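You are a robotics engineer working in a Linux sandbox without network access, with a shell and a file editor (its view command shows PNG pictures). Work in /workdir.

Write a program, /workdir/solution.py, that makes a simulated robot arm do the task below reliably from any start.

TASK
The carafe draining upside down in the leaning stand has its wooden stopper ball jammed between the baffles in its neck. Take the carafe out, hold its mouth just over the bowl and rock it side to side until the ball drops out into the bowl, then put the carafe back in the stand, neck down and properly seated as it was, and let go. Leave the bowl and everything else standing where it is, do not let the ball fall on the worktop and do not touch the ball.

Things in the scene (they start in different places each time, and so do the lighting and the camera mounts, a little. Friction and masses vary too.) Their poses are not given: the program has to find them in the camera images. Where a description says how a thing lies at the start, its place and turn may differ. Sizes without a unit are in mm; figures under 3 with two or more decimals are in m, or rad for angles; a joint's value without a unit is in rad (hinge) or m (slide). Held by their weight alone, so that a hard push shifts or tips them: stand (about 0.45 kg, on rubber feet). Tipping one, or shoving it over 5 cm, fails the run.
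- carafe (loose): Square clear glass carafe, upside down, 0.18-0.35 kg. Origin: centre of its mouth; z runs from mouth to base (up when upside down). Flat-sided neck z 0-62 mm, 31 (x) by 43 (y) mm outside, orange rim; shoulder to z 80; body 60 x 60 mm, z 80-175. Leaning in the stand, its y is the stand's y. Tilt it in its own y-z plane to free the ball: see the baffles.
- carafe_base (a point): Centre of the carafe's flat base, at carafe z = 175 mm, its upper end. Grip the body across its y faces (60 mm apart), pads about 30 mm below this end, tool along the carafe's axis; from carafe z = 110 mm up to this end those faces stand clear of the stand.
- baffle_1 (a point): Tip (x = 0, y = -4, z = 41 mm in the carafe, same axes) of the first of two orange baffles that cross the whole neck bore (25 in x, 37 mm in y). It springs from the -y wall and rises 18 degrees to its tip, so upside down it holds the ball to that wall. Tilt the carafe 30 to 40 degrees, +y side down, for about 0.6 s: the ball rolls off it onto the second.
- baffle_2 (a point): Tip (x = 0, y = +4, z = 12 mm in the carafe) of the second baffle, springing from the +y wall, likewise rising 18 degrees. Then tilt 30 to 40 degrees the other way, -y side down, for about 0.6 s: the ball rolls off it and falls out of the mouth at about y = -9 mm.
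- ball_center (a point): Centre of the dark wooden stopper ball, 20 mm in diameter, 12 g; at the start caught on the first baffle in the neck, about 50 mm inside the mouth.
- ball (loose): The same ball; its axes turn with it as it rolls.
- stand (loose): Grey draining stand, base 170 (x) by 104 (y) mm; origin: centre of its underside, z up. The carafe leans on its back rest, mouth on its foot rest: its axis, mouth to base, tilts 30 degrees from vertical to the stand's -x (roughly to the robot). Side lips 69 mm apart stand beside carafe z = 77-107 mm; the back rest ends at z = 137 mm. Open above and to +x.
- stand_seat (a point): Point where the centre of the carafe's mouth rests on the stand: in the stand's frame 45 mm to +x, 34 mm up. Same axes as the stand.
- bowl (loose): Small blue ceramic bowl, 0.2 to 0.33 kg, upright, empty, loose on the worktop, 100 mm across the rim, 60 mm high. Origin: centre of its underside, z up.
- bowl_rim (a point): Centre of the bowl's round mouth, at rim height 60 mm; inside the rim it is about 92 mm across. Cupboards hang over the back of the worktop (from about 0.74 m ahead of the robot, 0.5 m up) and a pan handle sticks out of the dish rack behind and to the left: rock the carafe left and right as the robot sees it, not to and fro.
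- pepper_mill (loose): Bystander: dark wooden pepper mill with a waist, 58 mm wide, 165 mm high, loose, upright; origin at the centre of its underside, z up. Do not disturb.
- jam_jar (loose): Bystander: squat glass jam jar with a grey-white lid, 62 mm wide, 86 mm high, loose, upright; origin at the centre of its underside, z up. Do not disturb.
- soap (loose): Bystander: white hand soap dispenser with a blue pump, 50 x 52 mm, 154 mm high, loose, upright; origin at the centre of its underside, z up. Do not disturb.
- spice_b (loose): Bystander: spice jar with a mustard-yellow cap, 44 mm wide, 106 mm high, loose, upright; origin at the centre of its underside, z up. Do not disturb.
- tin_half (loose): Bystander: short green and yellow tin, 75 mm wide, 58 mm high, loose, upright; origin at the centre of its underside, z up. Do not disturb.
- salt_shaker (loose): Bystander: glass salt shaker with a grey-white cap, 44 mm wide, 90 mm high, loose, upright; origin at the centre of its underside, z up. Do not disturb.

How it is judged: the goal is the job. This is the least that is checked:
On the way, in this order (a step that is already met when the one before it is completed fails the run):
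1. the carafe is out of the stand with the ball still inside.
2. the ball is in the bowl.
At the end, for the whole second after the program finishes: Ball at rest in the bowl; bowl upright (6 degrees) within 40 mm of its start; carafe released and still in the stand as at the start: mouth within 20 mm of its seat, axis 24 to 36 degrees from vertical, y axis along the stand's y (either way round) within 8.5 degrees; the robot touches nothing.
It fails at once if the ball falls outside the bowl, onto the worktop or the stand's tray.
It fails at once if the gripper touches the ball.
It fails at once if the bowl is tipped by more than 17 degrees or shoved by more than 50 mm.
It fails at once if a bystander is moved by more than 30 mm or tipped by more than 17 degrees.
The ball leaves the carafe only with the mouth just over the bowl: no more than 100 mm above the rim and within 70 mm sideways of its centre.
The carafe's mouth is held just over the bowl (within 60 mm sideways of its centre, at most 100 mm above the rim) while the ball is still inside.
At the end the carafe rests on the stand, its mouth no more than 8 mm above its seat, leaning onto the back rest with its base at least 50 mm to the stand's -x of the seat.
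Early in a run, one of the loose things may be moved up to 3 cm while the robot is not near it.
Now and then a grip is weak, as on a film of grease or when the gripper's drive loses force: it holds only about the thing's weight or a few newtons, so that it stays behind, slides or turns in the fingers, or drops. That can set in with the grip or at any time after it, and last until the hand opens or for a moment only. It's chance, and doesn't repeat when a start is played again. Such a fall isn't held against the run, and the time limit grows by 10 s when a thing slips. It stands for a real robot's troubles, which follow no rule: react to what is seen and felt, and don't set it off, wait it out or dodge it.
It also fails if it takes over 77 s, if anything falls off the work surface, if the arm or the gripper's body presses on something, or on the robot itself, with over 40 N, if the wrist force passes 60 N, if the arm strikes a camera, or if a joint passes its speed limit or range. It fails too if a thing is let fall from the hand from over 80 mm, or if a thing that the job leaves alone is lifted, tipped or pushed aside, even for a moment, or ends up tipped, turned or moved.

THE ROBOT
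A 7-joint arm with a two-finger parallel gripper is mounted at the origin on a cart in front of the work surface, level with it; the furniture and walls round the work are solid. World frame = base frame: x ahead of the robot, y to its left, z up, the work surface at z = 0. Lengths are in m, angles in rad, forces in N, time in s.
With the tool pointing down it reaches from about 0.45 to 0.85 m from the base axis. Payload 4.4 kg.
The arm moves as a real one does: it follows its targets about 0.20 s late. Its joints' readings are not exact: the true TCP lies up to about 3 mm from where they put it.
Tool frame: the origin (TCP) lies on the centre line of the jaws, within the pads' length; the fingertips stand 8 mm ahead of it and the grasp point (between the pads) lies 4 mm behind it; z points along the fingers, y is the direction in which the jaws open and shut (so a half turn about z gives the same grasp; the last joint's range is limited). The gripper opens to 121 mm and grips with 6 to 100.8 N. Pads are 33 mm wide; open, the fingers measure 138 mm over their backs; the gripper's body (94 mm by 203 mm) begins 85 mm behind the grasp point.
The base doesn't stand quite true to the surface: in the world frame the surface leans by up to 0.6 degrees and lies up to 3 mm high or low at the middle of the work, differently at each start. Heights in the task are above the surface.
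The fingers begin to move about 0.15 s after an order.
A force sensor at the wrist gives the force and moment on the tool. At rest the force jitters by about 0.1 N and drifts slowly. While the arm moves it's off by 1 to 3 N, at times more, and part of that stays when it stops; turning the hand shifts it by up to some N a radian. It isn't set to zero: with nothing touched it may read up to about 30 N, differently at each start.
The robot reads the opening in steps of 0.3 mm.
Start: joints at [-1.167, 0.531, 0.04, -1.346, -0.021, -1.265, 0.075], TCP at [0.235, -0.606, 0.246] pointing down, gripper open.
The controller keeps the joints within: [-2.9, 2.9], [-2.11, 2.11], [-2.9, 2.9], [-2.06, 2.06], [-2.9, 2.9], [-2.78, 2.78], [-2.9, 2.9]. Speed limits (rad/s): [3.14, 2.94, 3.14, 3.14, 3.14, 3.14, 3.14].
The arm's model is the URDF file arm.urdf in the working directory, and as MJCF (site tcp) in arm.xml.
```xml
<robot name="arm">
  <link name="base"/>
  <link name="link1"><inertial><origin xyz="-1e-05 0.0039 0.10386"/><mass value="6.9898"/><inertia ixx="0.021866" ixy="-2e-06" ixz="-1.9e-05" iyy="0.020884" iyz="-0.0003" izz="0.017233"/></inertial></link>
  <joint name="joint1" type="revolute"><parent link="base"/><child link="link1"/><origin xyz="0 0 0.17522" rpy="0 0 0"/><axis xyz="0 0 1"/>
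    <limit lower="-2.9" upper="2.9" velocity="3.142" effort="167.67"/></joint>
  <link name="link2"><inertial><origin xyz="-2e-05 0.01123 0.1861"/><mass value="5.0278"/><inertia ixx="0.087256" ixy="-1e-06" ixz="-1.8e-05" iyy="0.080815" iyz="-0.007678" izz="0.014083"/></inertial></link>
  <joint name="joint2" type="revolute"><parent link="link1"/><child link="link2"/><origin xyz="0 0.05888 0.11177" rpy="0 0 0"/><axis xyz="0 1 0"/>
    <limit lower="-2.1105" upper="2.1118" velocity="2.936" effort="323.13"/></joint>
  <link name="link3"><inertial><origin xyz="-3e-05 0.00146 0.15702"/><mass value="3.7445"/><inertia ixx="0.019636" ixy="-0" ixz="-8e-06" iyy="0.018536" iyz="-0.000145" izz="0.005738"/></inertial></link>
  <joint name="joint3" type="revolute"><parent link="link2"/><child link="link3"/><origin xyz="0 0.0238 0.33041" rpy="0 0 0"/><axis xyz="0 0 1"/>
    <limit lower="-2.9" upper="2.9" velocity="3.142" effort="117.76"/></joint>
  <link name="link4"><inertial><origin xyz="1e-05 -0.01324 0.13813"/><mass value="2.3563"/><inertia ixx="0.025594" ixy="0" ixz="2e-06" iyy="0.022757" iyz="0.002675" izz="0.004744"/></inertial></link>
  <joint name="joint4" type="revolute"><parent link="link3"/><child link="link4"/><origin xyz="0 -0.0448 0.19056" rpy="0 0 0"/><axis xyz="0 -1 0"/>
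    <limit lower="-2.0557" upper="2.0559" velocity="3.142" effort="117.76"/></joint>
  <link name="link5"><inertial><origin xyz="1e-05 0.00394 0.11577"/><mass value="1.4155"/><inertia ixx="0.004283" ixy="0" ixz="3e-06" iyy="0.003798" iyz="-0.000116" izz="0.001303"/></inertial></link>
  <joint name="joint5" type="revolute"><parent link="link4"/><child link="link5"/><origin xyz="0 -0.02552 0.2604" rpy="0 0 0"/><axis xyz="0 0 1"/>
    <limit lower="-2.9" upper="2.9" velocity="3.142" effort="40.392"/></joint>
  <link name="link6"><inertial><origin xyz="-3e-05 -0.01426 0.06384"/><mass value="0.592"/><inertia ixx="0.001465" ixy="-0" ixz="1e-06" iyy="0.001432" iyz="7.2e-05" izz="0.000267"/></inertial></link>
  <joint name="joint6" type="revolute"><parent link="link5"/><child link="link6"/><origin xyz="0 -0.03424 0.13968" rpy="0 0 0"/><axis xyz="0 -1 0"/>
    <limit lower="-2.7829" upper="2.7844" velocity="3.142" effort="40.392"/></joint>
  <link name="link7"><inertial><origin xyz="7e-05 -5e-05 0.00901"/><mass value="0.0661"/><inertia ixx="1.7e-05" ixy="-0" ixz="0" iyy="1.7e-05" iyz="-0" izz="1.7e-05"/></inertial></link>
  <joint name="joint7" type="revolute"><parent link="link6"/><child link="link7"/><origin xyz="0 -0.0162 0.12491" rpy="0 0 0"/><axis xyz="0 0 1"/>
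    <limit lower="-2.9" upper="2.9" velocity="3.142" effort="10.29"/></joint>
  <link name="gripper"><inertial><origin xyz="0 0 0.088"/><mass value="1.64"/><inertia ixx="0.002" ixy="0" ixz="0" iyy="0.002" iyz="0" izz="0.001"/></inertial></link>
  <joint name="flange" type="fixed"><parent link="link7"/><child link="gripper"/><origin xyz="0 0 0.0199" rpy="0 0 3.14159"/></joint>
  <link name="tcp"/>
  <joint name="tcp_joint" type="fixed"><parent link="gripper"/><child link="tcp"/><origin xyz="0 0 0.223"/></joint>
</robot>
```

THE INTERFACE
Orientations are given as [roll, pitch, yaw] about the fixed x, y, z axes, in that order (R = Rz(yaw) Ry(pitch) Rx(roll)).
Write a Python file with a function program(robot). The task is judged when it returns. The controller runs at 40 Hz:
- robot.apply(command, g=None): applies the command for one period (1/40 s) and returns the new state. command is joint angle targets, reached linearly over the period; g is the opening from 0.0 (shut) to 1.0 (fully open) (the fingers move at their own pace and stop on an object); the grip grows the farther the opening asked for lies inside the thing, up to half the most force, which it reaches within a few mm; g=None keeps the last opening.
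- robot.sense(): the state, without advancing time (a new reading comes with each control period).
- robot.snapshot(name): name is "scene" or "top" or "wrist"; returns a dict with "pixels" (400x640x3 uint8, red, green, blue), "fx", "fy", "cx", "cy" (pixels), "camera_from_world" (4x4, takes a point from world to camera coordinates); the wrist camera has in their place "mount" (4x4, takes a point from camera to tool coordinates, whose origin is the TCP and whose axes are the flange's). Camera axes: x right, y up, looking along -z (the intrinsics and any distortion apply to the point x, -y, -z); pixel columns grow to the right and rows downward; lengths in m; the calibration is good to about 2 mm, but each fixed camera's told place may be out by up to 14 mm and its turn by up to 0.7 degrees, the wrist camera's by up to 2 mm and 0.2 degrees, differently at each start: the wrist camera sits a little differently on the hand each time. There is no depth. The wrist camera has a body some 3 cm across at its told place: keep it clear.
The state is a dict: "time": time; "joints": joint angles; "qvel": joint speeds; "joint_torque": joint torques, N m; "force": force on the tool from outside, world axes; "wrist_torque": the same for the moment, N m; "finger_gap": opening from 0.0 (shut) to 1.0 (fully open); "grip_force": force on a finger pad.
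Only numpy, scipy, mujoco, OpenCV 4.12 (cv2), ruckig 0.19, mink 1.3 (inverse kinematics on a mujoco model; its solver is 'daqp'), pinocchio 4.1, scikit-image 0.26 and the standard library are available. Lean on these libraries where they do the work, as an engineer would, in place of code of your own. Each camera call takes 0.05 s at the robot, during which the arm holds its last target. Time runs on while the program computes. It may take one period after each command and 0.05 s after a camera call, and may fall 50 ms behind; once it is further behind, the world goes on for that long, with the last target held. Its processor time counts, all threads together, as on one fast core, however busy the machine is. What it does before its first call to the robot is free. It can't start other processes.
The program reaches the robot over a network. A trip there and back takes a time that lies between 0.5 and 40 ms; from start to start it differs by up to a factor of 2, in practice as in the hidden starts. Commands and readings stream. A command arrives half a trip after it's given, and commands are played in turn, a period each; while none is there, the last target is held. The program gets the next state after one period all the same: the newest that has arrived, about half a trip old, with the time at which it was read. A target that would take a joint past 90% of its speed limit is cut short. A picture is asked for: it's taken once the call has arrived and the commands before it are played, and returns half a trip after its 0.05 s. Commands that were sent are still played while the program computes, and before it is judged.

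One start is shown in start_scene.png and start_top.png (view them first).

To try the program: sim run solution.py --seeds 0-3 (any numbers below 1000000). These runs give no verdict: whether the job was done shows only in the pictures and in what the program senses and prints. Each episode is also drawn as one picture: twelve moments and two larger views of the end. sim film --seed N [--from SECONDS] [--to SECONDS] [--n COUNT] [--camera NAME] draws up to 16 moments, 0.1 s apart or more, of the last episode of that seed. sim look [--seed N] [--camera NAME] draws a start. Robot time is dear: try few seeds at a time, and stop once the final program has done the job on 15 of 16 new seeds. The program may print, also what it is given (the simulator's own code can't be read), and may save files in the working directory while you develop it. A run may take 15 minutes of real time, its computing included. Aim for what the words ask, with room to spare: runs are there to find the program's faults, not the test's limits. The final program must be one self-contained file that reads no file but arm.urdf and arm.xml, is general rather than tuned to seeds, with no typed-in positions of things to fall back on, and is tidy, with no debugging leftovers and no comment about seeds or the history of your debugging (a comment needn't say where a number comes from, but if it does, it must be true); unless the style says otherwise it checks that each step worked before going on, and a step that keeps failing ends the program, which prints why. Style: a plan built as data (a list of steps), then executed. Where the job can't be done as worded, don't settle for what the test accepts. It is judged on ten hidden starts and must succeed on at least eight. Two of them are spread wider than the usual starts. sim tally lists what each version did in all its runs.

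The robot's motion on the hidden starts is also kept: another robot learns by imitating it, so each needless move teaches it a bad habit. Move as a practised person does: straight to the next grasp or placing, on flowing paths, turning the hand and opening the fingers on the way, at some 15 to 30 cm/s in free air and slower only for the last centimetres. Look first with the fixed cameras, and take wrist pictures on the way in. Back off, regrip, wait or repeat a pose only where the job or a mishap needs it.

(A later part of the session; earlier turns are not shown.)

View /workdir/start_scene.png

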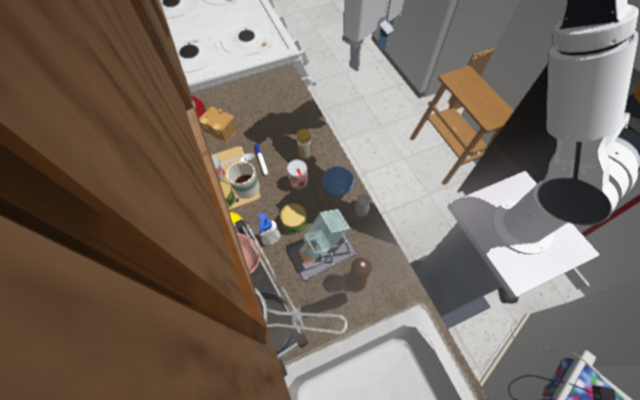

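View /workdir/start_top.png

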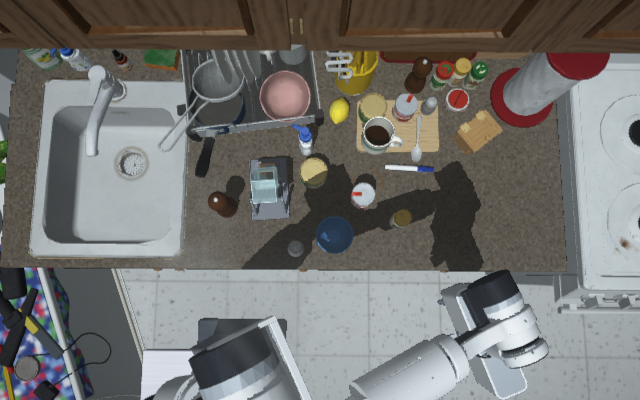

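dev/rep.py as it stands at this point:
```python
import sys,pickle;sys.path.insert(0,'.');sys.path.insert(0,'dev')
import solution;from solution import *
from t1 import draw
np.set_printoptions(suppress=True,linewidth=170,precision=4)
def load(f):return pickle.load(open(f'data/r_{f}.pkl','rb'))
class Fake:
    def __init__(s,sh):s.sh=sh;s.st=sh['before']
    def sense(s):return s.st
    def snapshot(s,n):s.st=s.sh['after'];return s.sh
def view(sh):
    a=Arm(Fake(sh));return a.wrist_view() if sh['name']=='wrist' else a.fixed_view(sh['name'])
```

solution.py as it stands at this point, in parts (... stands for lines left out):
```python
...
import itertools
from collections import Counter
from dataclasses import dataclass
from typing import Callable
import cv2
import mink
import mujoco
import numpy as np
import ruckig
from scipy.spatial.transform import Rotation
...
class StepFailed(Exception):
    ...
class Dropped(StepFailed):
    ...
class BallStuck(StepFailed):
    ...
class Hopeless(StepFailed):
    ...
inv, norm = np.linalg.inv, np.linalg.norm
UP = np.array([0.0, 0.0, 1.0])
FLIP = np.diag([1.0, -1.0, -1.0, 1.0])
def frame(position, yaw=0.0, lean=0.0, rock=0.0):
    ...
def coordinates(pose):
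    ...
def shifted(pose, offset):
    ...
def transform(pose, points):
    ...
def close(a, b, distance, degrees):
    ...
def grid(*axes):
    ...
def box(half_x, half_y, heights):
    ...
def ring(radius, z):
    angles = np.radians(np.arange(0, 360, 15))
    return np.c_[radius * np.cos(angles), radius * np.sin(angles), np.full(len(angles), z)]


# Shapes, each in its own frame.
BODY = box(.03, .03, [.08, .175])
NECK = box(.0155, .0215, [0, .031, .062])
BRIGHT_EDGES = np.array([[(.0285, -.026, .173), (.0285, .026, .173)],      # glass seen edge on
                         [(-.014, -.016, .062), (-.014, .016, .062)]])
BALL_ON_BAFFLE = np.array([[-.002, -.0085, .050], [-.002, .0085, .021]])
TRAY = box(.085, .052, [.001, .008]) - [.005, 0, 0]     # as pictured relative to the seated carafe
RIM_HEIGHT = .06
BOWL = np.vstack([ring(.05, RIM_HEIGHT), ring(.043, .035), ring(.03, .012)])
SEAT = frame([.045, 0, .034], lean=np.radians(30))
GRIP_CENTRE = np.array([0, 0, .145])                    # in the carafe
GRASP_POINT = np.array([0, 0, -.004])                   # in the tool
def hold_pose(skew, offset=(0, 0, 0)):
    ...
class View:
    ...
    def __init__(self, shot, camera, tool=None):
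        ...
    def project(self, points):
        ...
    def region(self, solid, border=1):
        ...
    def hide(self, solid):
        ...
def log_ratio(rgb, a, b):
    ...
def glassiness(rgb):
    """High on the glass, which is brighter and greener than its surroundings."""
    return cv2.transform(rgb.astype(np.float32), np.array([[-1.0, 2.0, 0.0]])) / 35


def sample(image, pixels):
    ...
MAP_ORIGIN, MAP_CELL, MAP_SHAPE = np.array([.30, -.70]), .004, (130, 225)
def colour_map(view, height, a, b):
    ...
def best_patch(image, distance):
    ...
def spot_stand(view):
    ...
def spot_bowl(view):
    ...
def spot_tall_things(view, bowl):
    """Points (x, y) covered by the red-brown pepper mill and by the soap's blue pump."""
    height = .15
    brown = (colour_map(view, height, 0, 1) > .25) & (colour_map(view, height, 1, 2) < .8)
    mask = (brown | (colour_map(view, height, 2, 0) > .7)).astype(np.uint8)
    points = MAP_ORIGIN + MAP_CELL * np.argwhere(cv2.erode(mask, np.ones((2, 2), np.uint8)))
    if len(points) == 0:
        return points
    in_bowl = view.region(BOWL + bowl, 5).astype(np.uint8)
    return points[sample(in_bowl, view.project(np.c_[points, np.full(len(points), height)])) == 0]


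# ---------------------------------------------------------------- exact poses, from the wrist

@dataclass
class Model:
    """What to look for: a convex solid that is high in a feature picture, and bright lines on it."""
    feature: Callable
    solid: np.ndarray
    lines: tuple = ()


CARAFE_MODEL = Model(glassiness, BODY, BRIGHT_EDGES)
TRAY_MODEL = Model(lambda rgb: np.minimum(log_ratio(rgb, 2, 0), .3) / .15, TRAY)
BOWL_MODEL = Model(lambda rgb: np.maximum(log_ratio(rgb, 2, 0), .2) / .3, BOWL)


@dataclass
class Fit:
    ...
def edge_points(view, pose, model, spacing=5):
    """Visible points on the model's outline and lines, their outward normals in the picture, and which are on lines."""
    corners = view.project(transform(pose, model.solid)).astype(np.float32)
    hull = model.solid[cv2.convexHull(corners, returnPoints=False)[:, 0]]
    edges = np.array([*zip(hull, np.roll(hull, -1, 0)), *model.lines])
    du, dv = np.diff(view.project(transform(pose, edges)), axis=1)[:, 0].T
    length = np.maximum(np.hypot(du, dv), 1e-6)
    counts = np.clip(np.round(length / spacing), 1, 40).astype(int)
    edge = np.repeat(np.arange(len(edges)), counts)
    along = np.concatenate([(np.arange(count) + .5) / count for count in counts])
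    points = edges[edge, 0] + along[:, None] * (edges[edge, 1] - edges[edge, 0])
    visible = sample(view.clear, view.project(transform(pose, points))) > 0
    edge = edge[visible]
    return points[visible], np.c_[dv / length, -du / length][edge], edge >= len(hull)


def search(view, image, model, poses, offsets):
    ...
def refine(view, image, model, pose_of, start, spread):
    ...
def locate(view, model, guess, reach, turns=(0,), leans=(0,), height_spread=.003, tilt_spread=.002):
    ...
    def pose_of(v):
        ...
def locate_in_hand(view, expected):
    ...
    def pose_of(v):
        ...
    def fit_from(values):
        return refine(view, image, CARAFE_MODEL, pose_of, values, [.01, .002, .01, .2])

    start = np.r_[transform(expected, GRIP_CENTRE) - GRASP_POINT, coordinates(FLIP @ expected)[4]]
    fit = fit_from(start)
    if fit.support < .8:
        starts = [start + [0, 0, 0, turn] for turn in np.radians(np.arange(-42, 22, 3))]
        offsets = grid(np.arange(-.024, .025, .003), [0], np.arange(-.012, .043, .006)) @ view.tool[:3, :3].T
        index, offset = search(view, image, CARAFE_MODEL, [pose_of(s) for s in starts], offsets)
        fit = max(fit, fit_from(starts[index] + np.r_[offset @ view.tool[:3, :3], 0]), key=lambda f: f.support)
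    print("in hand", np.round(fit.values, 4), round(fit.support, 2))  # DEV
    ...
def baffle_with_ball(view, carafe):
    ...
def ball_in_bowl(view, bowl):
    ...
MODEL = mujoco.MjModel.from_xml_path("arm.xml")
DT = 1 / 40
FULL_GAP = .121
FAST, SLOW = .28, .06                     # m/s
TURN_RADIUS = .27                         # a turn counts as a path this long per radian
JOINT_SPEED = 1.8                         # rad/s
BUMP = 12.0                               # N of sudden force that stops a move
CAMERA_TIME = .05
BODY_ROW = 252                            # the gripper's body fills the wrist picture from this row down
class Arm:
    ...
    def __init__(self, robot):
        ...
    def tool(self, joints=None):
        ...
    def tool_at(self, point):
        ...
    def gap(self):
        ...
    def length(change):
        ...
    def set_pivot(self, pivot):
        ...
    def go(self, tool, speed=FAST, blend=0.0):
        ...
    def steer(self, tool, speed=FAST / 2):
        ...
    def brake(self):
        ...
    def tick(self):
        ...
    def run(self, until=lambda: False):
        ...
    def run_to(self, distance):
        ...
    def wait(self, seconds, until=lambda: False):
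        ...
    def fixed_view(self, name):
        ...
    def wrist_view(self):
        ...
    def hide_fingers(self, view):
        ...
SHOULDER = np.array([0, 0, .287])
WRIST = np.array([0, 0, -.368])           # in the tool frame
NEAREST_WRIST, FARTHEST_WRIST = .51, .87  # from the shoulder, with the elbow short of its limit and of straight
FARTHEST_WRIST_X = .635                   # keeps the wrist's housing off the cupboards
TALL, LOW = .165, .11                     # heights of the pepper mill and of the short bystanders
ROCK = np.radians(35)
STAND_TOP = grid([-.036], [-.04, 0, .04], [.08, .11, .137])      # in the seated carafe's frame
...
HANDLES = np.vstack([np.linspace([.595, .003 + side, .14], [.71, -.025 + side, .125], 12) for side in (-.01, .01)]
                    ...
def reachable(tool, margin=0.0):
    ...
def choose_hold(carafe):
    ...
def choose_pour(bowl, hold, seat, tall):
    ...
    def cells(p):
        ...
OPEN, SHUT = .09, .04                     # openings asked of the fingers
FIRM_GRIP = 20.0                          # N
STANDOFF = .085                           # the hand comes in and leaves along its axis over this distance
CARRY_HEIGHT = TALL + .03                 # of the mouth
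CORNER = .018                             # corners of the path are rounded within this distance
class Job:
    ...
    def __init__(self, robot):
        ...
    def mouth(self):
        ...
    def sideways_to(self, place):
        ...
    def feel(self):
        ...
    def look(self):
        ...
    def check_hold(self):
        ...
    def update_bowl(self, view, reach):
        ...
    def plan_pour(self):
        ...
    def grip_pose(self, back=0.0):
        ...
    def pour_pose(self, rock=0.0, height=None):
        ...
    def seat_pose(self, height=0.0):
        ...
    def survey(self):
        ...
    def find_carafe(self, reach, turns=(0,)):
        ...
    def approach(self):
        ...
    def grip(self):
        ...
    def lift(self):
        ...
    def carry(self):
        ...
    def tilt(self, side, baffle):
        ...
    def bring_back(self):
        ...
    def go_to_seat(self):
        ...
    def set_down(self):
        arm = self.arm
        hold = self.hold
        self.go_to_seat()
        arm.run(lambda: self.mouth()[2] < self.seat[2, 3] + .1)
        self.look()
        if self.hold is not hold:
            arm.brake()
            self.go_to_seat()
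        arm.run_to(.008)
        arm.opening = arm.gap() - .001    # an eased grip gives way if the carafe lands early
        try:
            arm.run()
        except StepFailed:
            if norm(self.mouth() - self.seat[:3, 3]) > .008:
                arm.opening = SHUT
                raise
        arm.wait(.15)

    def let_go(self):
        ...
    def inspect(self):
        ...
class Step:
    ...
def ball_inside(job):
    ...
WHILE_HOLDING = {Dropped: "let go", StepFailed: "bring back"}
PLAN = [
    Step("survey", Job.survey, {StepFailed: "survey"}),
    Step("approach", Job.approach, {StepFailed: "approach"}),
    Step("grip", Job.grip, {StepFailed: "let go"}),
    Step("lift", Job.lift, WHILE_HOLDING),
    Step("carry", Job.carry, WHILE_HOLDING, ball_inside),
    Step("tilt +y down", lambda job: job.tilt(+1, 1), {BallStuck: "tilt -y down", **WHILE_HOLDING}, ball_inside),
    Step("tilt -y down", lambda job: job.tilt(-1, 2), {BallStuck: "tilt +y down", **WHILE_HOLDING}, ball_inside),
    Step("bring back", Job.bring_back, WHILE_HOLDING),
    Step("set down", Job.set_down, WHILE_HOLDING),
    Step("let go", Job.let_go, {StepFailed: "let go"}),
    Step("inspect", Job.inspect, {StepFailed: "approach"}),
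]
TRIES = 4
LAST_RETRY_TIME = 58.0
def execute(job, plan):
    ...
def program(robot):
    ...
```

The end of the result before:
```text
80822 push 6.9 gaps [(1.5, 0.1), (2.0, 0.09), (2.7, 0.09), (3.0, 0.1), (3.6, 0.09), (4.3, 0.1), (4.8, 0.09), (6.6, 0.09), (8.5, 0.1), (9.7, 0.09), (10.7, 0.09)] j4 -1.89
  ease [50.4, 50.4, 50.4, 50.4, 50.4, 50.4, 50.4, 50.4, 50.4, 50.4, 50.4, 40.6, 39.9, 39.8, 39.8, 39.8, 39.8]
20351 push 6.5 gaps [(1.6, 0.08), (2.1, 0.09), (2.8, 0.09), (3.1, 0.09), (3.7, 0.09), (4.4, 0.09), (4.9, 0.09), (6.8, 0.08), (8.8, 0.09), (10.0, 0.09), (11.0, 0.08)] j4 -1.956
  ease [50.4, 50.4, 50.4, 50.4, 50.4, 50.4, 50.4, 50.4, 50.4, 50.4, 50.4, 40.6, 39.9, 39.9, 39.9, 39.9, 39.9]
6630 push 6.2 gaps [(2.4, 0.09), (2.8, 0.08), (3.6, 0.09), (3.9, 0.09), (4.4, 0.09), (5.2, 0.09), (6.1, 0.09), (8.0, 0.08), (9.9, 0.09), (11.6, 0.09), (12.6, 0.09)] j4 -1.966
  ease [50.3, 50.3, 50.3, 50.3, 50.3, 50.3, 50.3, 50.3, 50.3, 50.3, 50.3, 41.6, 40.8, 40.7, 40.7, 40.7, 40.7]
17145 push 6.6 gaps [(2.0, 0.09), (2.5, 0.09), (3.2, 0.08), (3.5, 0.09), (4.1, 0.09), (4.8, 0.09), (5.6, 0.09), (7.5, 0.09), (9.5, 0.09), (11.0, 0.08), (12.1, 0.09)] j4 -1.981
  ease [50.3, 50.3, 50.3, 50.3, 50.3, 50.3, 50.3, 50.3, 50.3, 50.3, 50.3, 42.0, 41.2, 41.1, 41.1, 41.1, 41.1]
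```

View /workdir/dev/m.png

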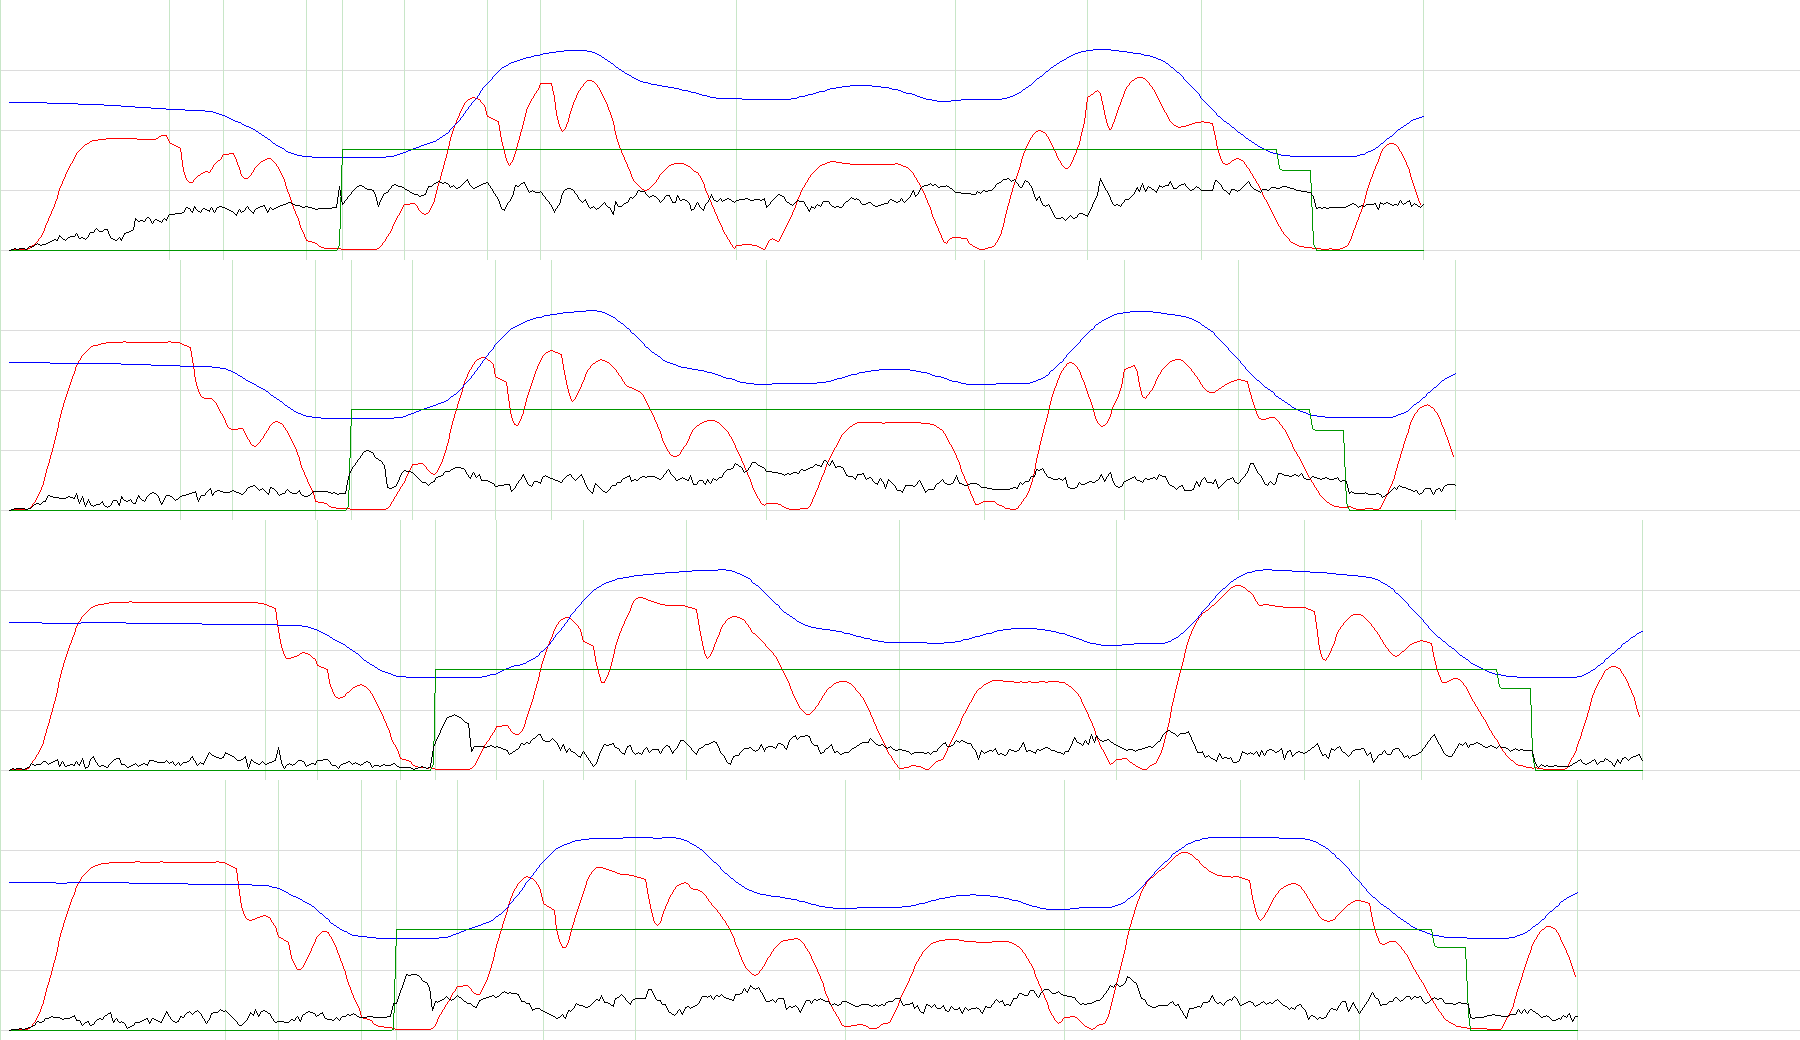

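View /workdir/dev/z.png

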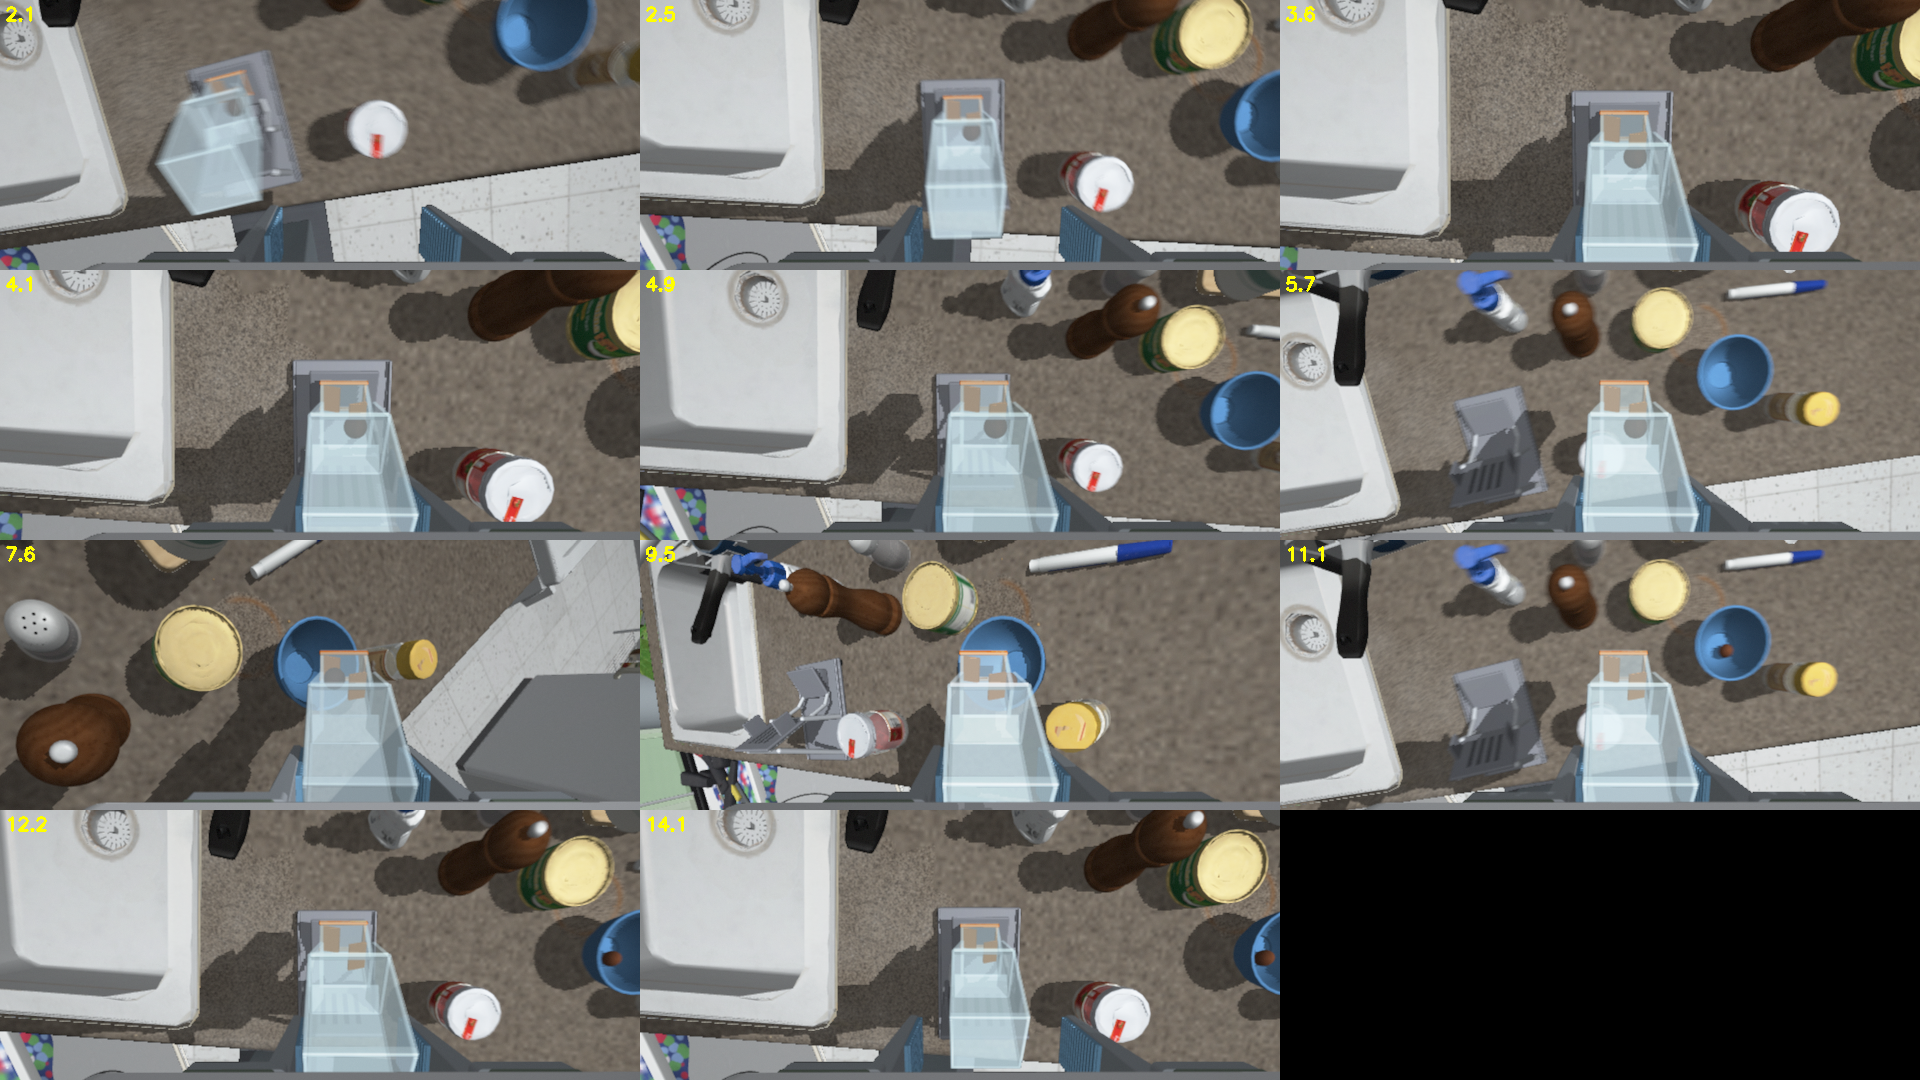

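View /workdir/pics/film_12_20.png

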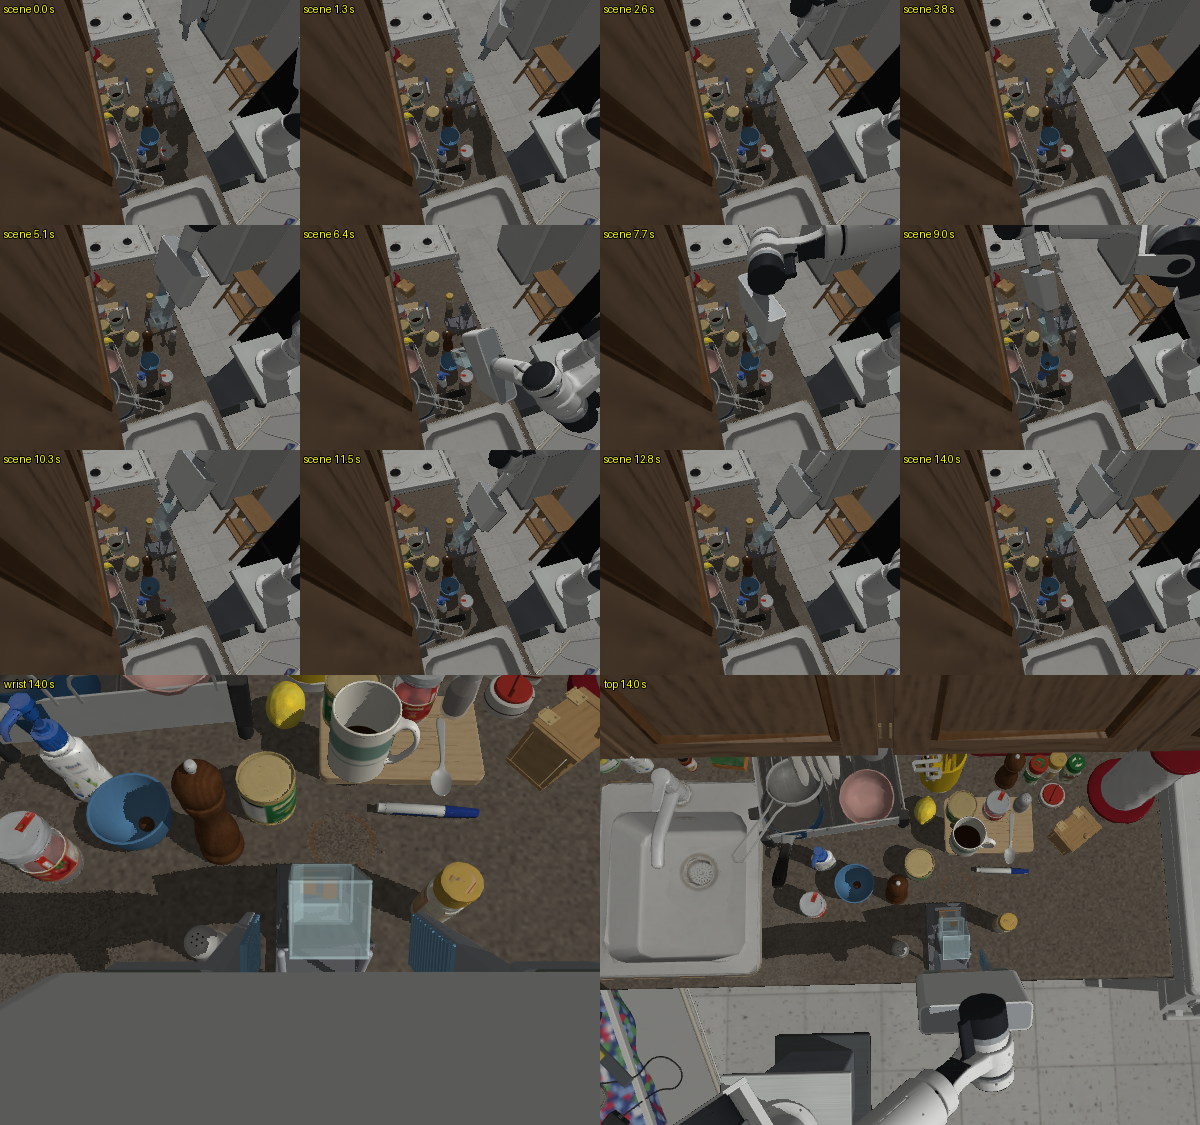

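```bash
cd /workdir; cat > dev/t6.py <<'E'
from rep import *
out=[]
for f,sk in [(17145,.49),(6630,.5),(20351,.25)]:
    L=load(f);W=[s for s in L['shots'] if s['name']=='wrist']
    for k in [2,6]:
        v=view(W[k]);h=locate_in_hand(v,hold_pose(sk));im=cv2.resize(v.rgb,None,fx=5,fy=5,interpolation=cv2.INTER_CUBIC);draw(v,CARAFE_MODEL,v.tool@h,im,k=5);out.append(im[100*5:270*5,295*5:425*5])
        for d in [(-.003,0,.004,.03),(.003,0,-.004,-.03)]:locate_in_hand(v,hold_pose(sk+d[3],d[:3]))
cv2.imwrite('dev/m.png',np.vstack([np.hstack(out[i::2]) for i in range(2)])[:,:,::-1])
E
python3 dev/t6.py
```

View /workdir/dev/m.png

```text
in hand [-0.0034 -0.0007  0.0044  0.524 ] 0.9
in hand [-0.0034 -0.0007  0.0044  0.5241] 0.9
in hand [-0.0019 -0.0006  0.0053  0.486 ] 0.99
in hand [-0.0033 -0.0007  0.0044  0.5158] 0.86
in hand [-0.0034 -0.0007  0.0046  0.5166] 0.88
in hand [-0.002  -0.0006  0.0054  0.4838] 0.91
in hand [-0.0006 -0.0022  0.0019  0.5044] 0.98
in hand [-0.0006 -0.0022  0.0018  0.504 ] 0.98
in hand [-0.0006 -0.0022  0.0017  0.5038] 0.97
in hand [-0.0011 -0.0019  0.0032  0.5155] 0.76
in hand [-0.001  -0.0018  0.003   0.5145] 0.74
in hand [ 0.0005 -0.0014 -0.0043  0.489 ] 0.76
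in hand [ 0.0001 -0.0012 -0.0004  0.2591] 0.99
in hand [ 0.0001 -0.0011 -0.0004  0.2584] 0.99
in hand [ 0.0001 -0.0012 -0.0005  0.2585] 0.99
in hand [-0.     -0.0008  0.0007  0.2661] 0.72
in hand [-0.     -0.0008  0.0007  0.2663] 0.72
in hand [-0.0001 -0.0008  0.0007  0.2664] 0.73
```

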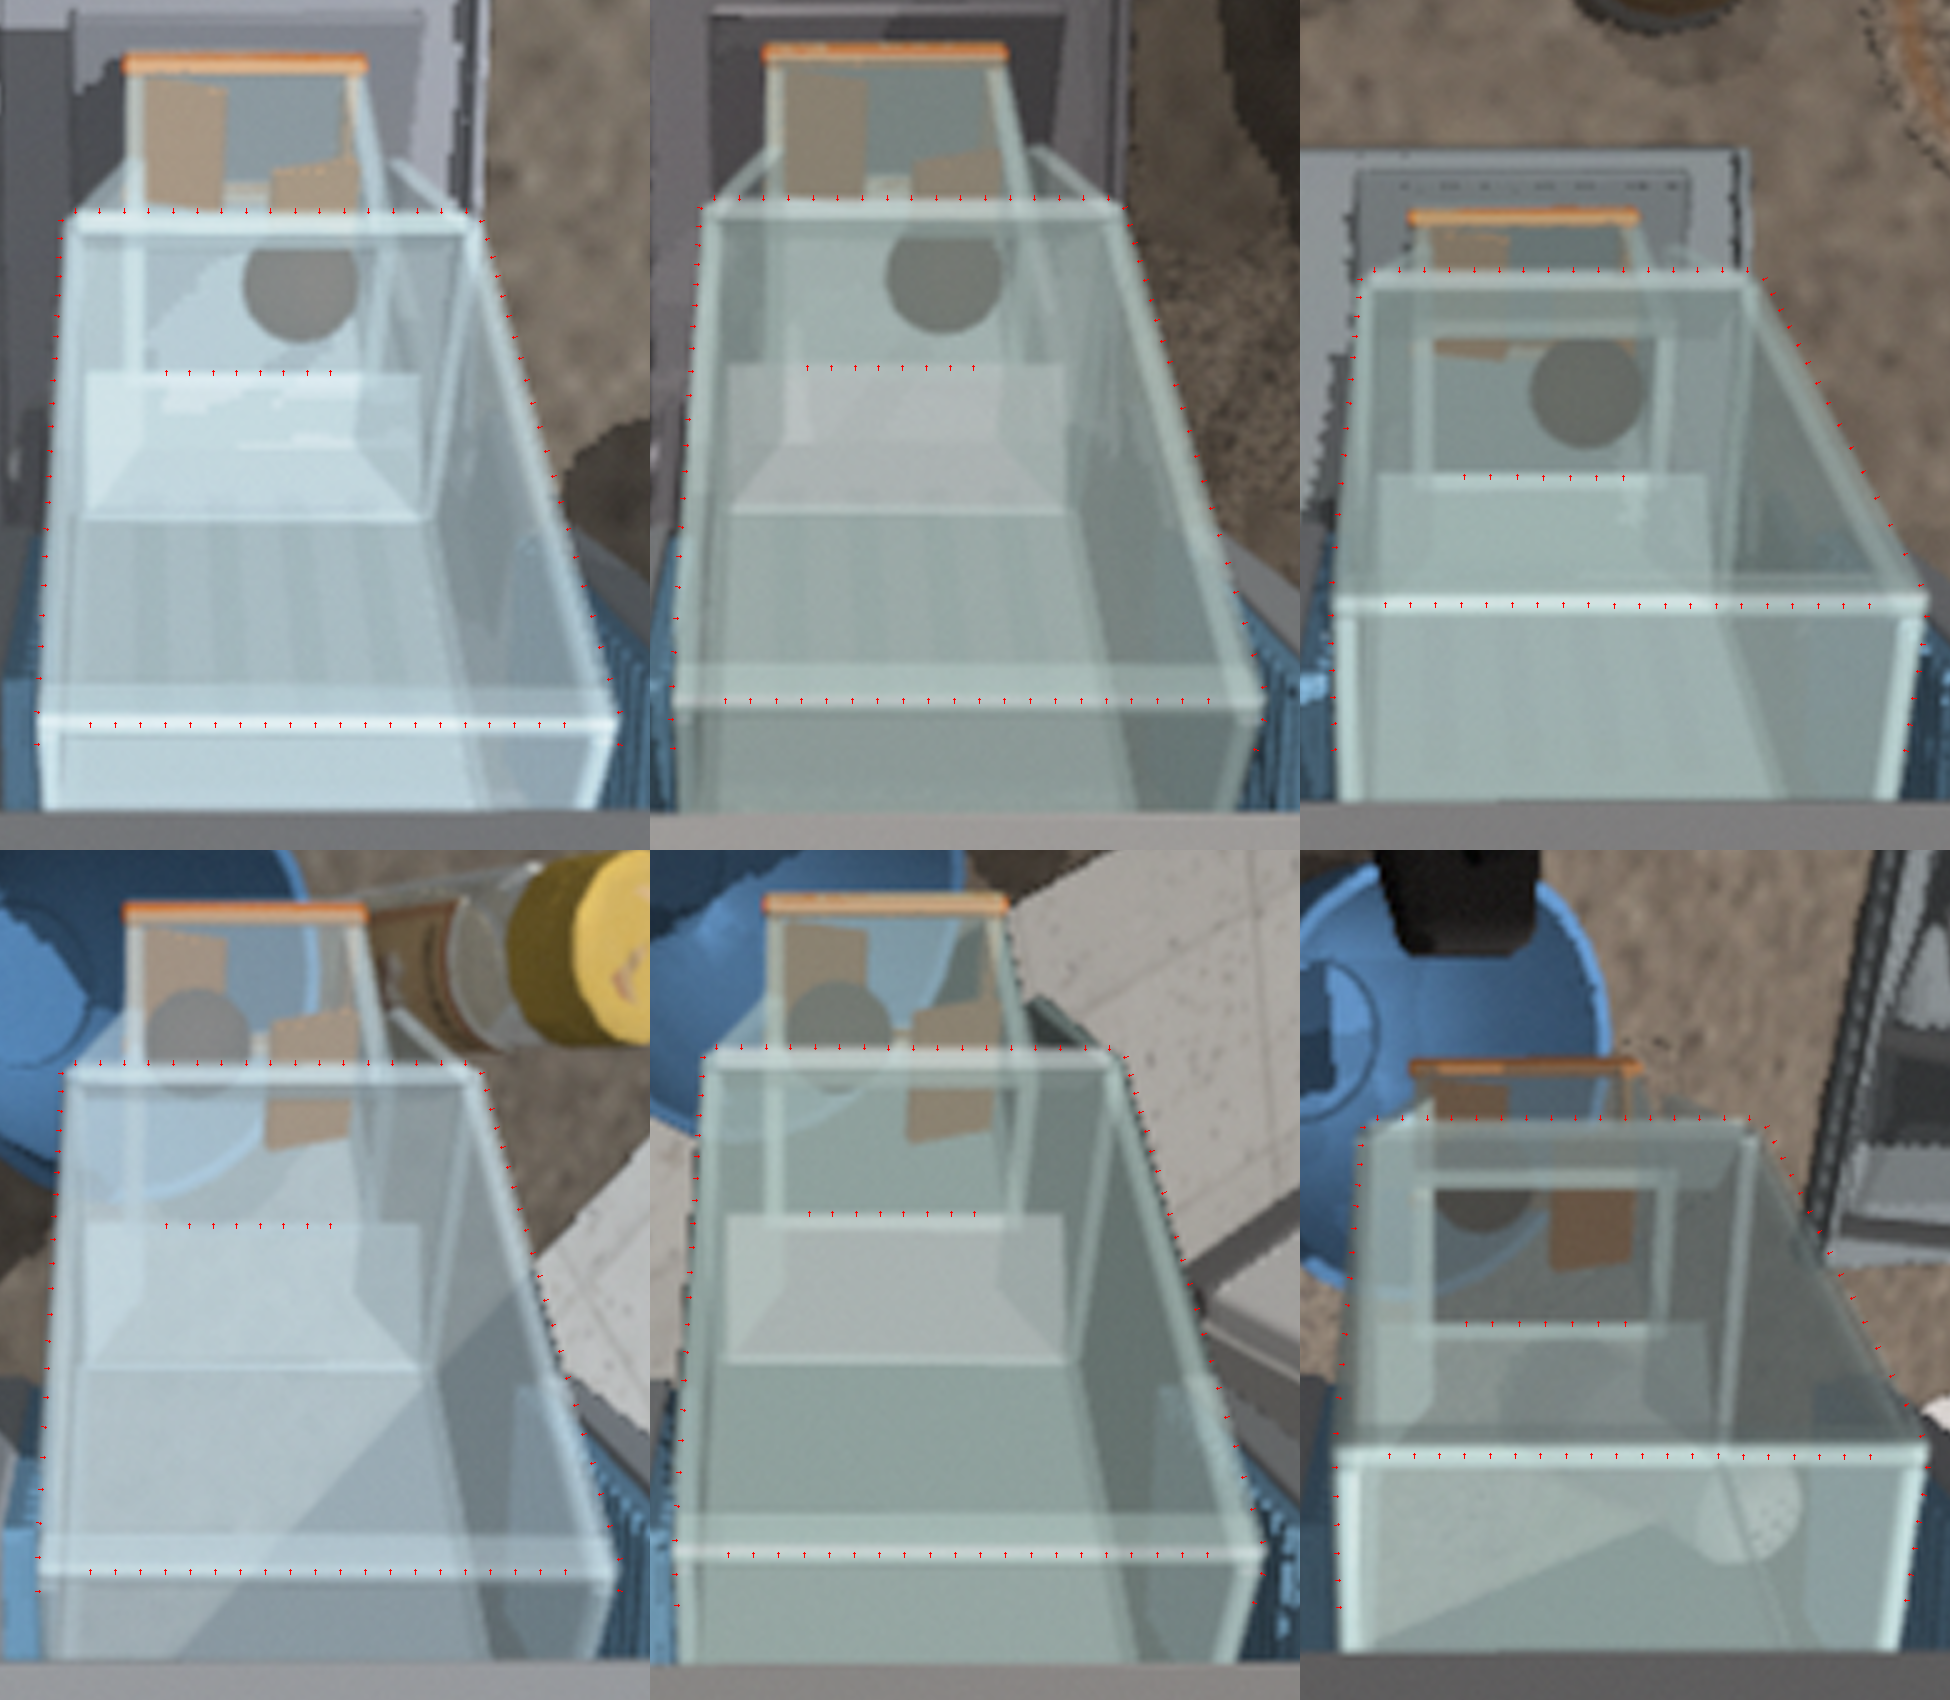

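```bash
cd /workdir; python3 - <<'E'
s=open('solution.py').read()
s=s.replace('''BALL_ON_BAFFLE =''','''ORANGE_RIM = np.array([[(.0155, -.02, .0015), (.0155, .02, .0015)]])
BALL_ON_BAFFLE =''',1)
s=s.replace('''    """High on the glass, which is brighter and greener than its surroundings."""
    return cv2.transform(rgb.astype(np.float32), np.array([[-1.0, 2.0, 0.0]])) / 35
''','''    """High on the glass, which is brighter and greener than its surroundings, and on its orange rim."""
    red, green = rgb[..., 0].astype(np.float32), rgb[..., 1]
    return (2 * green.astype(np.float32) - red + 3 * np.maximum(red - green - 25, 0)) / 35
''')
s=s.replace('''and bright lines on it."""
    feature: Callable
    solid: np.ndarray
    lines: tuple = ()
''','''and bright lines on it or beyond it."""
    feature: Callable
    solid: np.ndarray
    lines: tuple = ()
    far_lines: tuple = ()     # seen only where the solid does not cover them
''')
s=s.replace("Model(glassiness, BODY, BRIGHT_EDGES)","Model(glassiness, BODY, BRIGHT_EDGES, ORANGE_RIM)")
s=s.replace('''    hull = model.solid[cv2.convexHull(corners, returnPoints=False)[:, 0]]
    edges = np.array([*zip(hull, np.roll(hull, -1, 0)), *model.lines])
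''','''    order = cv2.convexHull(corners, returnPoints=False)[:, 0]
    hull = model.solid[order]
    far_lines = [line for line in model.far_lines
                 if cv2.pointPolygonTest(corners[order], view.project(transform(pose, line.mean(0))), True) < -4]
    edges = np.array([*zip(hull, np.roll(hull, -1, 0)), *model.lines, *far_lines])
''')
s=s.replace('''        fit = max(fit, fit_from(starts[index] + np.r_[offset @ view.tool[:3, :3], 0]), key=lambda f: f.support)
''','''        slipped = fit_from(starts[index] + np.r_[offset @ view.tool[:3, :3], 0])
        if slipped.support > fit.support + .08:
            fit = slipped
''')
s=s.replace("arm.gap() - .001 ","arm.gap() - .0003")
open('solution.py','w').write(s)
E
cat > dev/t7.py <<'E'
from rep import *
import time
sup=[]
solution.print=lambda *a:sup.append(a[2]) if a[0]=='in hand' else None
rng=np.random.default_rng(0)
for f,sk in [(38053,.4),(10598,0),(80822,0),(17145,.49),(6630,.5),(20351,.25)]:
    L=load(f);W=[s for s in L['shots'] if s['name']=='wrist' and s['before']['grip_force']>10]
    h0=locate_in_hand(view(W[0]),hold_pose(sk));sup.clear();E=[];bad=0;n=0
    for s in W:
        v=view(s);h=locate_in_hand(v,h0);c=coordinates(inv(h0)@h);E.append('%.1f/%.1f/%.2f'%(norm(c[:3])*1000,np.degrees(c[4]),sup[-1]))
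        for k in range(6):
            sc=rng.choice([.3,1]);d=rng.uniform([-.012,0,-.03,-.1],[.012,0,0,.5])*sc
            h=locate_in_hand(v,hold_pose(sk+d[3],d[:3]));n+=1
            if h is None or not close(h,h0,.004,2):bad+=1;print('   bad',W.index(s) if 0 else '',d,sup[-1],None if h is None else coordinates(inv(h0)@h)[[0,2,4]])
    print(f,coordinates(FLIP@h0)[4].round(3),' '.join(E),'bad',bad,n)
E
python3 dev/t7.py
```

```text
   bad  [-0.0055  0.     -0.0295  0.388 ] 0.83 [-0.0037 -0.0033 -0.0265]
   bad  [-0.0088  0.     -0.0142  0.0861] 0.82 [-0.0038 -0.0034 -0.0269]
   bad  [-0.0013  0.     -0.006   0.0405] 0.82 [-0.0037 -0.0033 -0.027 ]
   bad  [ 0.0069  0.     -0.0037 -0.0649] 0.82 [-0.0037 -0.0033 -0.0268]
   bad  [-0.0089  0.     -0.0279  0.4213] 0.63 [0.0157 0.005  0.131 ]
38053 0.411 0.1/-0.0/0.88 0.2/-0.1/0.86 0.3/-0.1/0.87 0.3/-0.1/0.81 0.4/-0.1/0.79 0.4/-0.1/0.88 0.3/-0.1/0.90 0.3/-0.1/0.85 0.3/0.0/0.91 bad 5 54
   bad  [-0.0041  0.     -0.024   0.2073] 0.46 None
   bad  [-0.0081  0.     -0.0063  0.2341] 0.71 [-0.0209  0.0029 -0.1191]
   bad  [-0.0011  0.     -0.023   0.3493] 0.61 [-0.009   0.001  -0.0501]
   bad  [-0.0018  0.     -0.0242  0.467 ] 0.6 None
   bad  [-0.0099  0.     -0.0181  0.0213] 0.62 [-0.0302  0.0052 -0.1738]
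   bad  [ 0.0105  0.     -0.0299  0.0938] 0.65 [ 0.0022  0.0208 -0.0144]
   bad  [-0.0056  0.     -0.0248  0.2518] 0.61 [0.006  0.0205 0.0063]
   bad  [-0.0034  0.     -0.0232  0.3665] 0.56 None
   bad  [-0.0051  0.     -0.0091  0.3174] 0.76 [ 0.0013  0.0068 -0.0017]
10598 -0.005 0.1/-0.0/0.97 0.2/-0.1/0.99 0.3/0.1/0.97 0.5/0.2/0.88 0.5/0.2/0.92 0.7/0.1/0.96 0.9/0.2/0.94 0.3/-0.1/0.92 0.1/0.0/0.97 bad 9 54
   bad  [ 0.      0.     -0.0211  0.2446] 0.63 [-0.0086  0.0008 -0.049 ]
   bad  [-0.0013  0.     -0.0208  0.0388] 0.61 [0.0089 0.0186 0.0685]
   bad  [-0.0118  0.     -0.0174  0.127 ] 0.53 None
80822 0.008 0.1/-0.0/0.96 0.3/0.0/0.95 0.3/-0.1/0.96 0.5/0.1/0.95 0.7/0.2/0.91 0.4/-0.1/0.78 0.4/0.1/0.94 0.4/-0.1/0.94 bad 3 48
   bad  [-0.0024  0.     -0.024   0.4577] 0.69 [0.0212 0.0072 0.162 ]
   bad  [ 0.003   0.     -0.0018 -0.008 ] 0.98 [-0.0034 -0.0022 -0.0277]
   bad  [-0.0049  0.     -0.0193  0.3417] 0.67 [-0.0121 -0.0083 -0.0801]
   bad  [-0.0029  0.     -0.0129  0.2918] 0.96 [-0.0036 -0.0029 -0.0253]
   bad  [ 0.0035  0.     -0.0261 -0.0247] 0.71 [ 0.0031  0.0103 -0.0461]
   bad  [-0.0112  0.     -0.0068 -0.0908] 0.92 [-0.0036 -0.0028 -0.0248]
   bad  [ 0.0018  0.     -0.0014 -0.0293] 0.98 [-0.0035 -0.0021 -0.0286]
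17145 0.513 0.1/0.0/0.85 0.6/0.2/0.89 3.7/1.5/0.90 0.4/-0.1/0.80 0.6/-0.2/0.81 0.4/-0.2/0.84 1.2/-0.3/0.82 0.4/0.2/0.86 bad 7 48
   bad  [ 0.0026  0.     -0.0227  0.3824] 0.7 [ 0.0019  0.0084 -0.0363]
   bad  [-0.0027  0.     -0.0217  0.3237] 0.65 [0.0079 0.0024 0.0634]
   bad  [ 0.0011  0.     -0.0103 -0.092 ] 0.72 [ 0.0019  0.0086 -0.0372]
   bad  [-0.0049  0.     -0.0088  0.3085] 0.7 [ 0.0023  0.0095 -0.0404]
   bad  [ 0.0041  0.     -0.0286  0.4785] 0.74 [ 0.006  -0.0027  0.0452]
   bad  [ 0.0002  0.     -0.0042  0.1175] 0.74 [ 0.0059 -0.0027  0.045 ]
   bad  [-0.0091  0.     -0.0248  0.3942] 0.68 [0.0093 0.0034 0.0731]
   bad  [ 0.0043  0.     -0.0111  0.0351] 0.55 None
   bad  [ 0.0065  0.     -0.0197  0.2932] 0.75 [ 0.0055 -0.0025  0.0412]
   bad  [ 0.0026  0.     -0.0064  0.1122] 0.72 [ 0.0021  0.0095 -0.0412]
   bad  [-0.0054  0.     -0.0095  0.3796] 0.75 [ 0.0054 -0.0025  0.0411]
   bad  [-0.0037  0.     -0.0294  0.2376] 0.73 [ 0.0054 -0.0026  0.0414]
   bad  [ 0.0086  0.     -0.0185 -0.0011] 0.74 [ 0.0055 -0.0025  0.0411]
   bad  [-0.0035  0.     -0.0045  0.0485] 0.9 [-0.0035 -0.0021 -0.0261]
   bad  [ 0.0007  0.     -0.0064  0.0182] 0.72 [ 0.0015  0.0042 -0.0135]
   bad  [-0.0017  0.     -0.0086  0.0695] 0.7 [ 0.0023  0.0091 -0.036 ]
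   bad  [ 0.0113  0.     -0.0082  0.2379] 0.7 [ 0.0024  0.0092 -0.0367]
   bad  [-0.0093  0.     -0.0129  0.2112] 0.68 [-0.0258  0.0195 -0.2133]
   bad  [-0.0046  0.     -0.0061  0.1647] 0.73 [ 0.0028  0.0102 -0.0389]
   bad  [-0.0033  0.     -0.0082  0.03  ] 0.95 [-0.0043 -0.0038 -0.0216]
   bad  [ 0.0022  0.     -0.0164 -0.0341] 0.73 [ 0.0028  0.0101 -0.0387]
   bad  [-0.0049  0.     -0.0151  0.0462] 0.71 [ 0.002   0.0048 -0.0134]
   bad  [-0.0039  0.     -0.0053  0.1726] 0.69 [ 0.0022  0.0091 -0.0371]
   bad  [-0.0085  0.     -0.0051  0.1383] 0.74 [0.0107 0.0037 0.084 ]
   bad  [ 0.0088  0.     -0.024  -0.0491] 0.69 [ 0.0073 -0.0027  0.0514]
   bad  [-0.      0.     -0.0015  0.0545] 0.69 [ 0.0073 -0.0026  0.0509]
   bad  [ 0.0004  0.     -0.0022  0.094 ] 0.75 [0.0106 0.0038 0.0827]
   bad  [ 0.002   0.     -0.0079  0.1172] 0.71 [ 0.0073 -0.0029  0.0522]
   bad  [-0.0037  0.     -0.0003  0.3211] 0.7 [ 0.0073 -0.0028  0.052 ]
6630 0.501 0.1/-0.0/0.88 0.2/-0.1/0.88 0.3/0.1/0.90 0.8/-0.2/0.81 2.3/0.0/0.81 0.9/-0.3/0.91 0.9/-0.3/0.83 1.5/-0.6/0.96 bad 29 48
   bad  [-0.0117  0.     -0.0271  0.4235] 0.7 [-0.003  -0.0035 -0.023 ]
   bad  [-0.0118  0.     -0.0185 -0.036 ] 0.64 [-0.0002  0.0411 -0.0042]
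   bad  [ 0.001   0.     -0.0275  0.2818] 0.62 [ 0.0068 -0.0017  0.0417]
   bad  [ 0.0105  0.     -0.0136  0.0333] 0.53 None
   bad  [ 0.0008  0.     -0.0194 -0.0756] 0.65 [-0.0097  0.0168 -0.1023]
   bad  [ 0.0031  0.     -0.0014  0.1431] 0.55 None
   bad  [-0.0057  0.     -0.0065  0.3192] 0.61 [ 0.0035  0.0086 -0.0085]
   bad  [ 0.0047  0.     -0.0065 -0.0957] 0.72 [-0.0022  0.0006 -0.0375]
   bad  [ 0.0008  0.     -0.0081  0.0766] 0.68 [-0.0573  0.0165 -0.3369]
   bad  [ 0.0003  0.     -0.0026  0.0071] 0.91 [-0.0869  0.0344 -0.5347]
   bad  [ 0.0102  0.     -0.0125 -0.0381] 0.55 None
   bad  [ 0.0037  0.     -0.013  -0.0837] 0.62 [ 0.0041  0.0155 -0.0279]
   bad  [-0.0062  0.     -0.0276 -0.015 ] 0.58 None
   bad  [-0.0037  0.     -0.0056 -0.0167] 0.7 [-0.0576  0.0159 -0.3372]
   bad  [-0.0009  0.     -0.006   0.0893] 0.71 [-0.0575  0.0157 -0.3362]
   bad  [-0.0048  0.     -0.019   0.0426] 0.47 None
   bad  [-0.0099  0.     -0.0233 -0.05  ] 0.71 [-0.0577  0.0158 -0.3372]
   bad  [-0.009   0.     -0.0229 -0.0974] 0.59 None
20351 0.253 0.1/0.0/0.88 0.5/-0.2/0.97 0.3/-0.1/0.80 1.0/0.1/0.84 2.3/0.8/0.76 1.9/0.6/0.76 1.2/0.4/0.76 0.1/-0.0/0.90 bad 18 48
```

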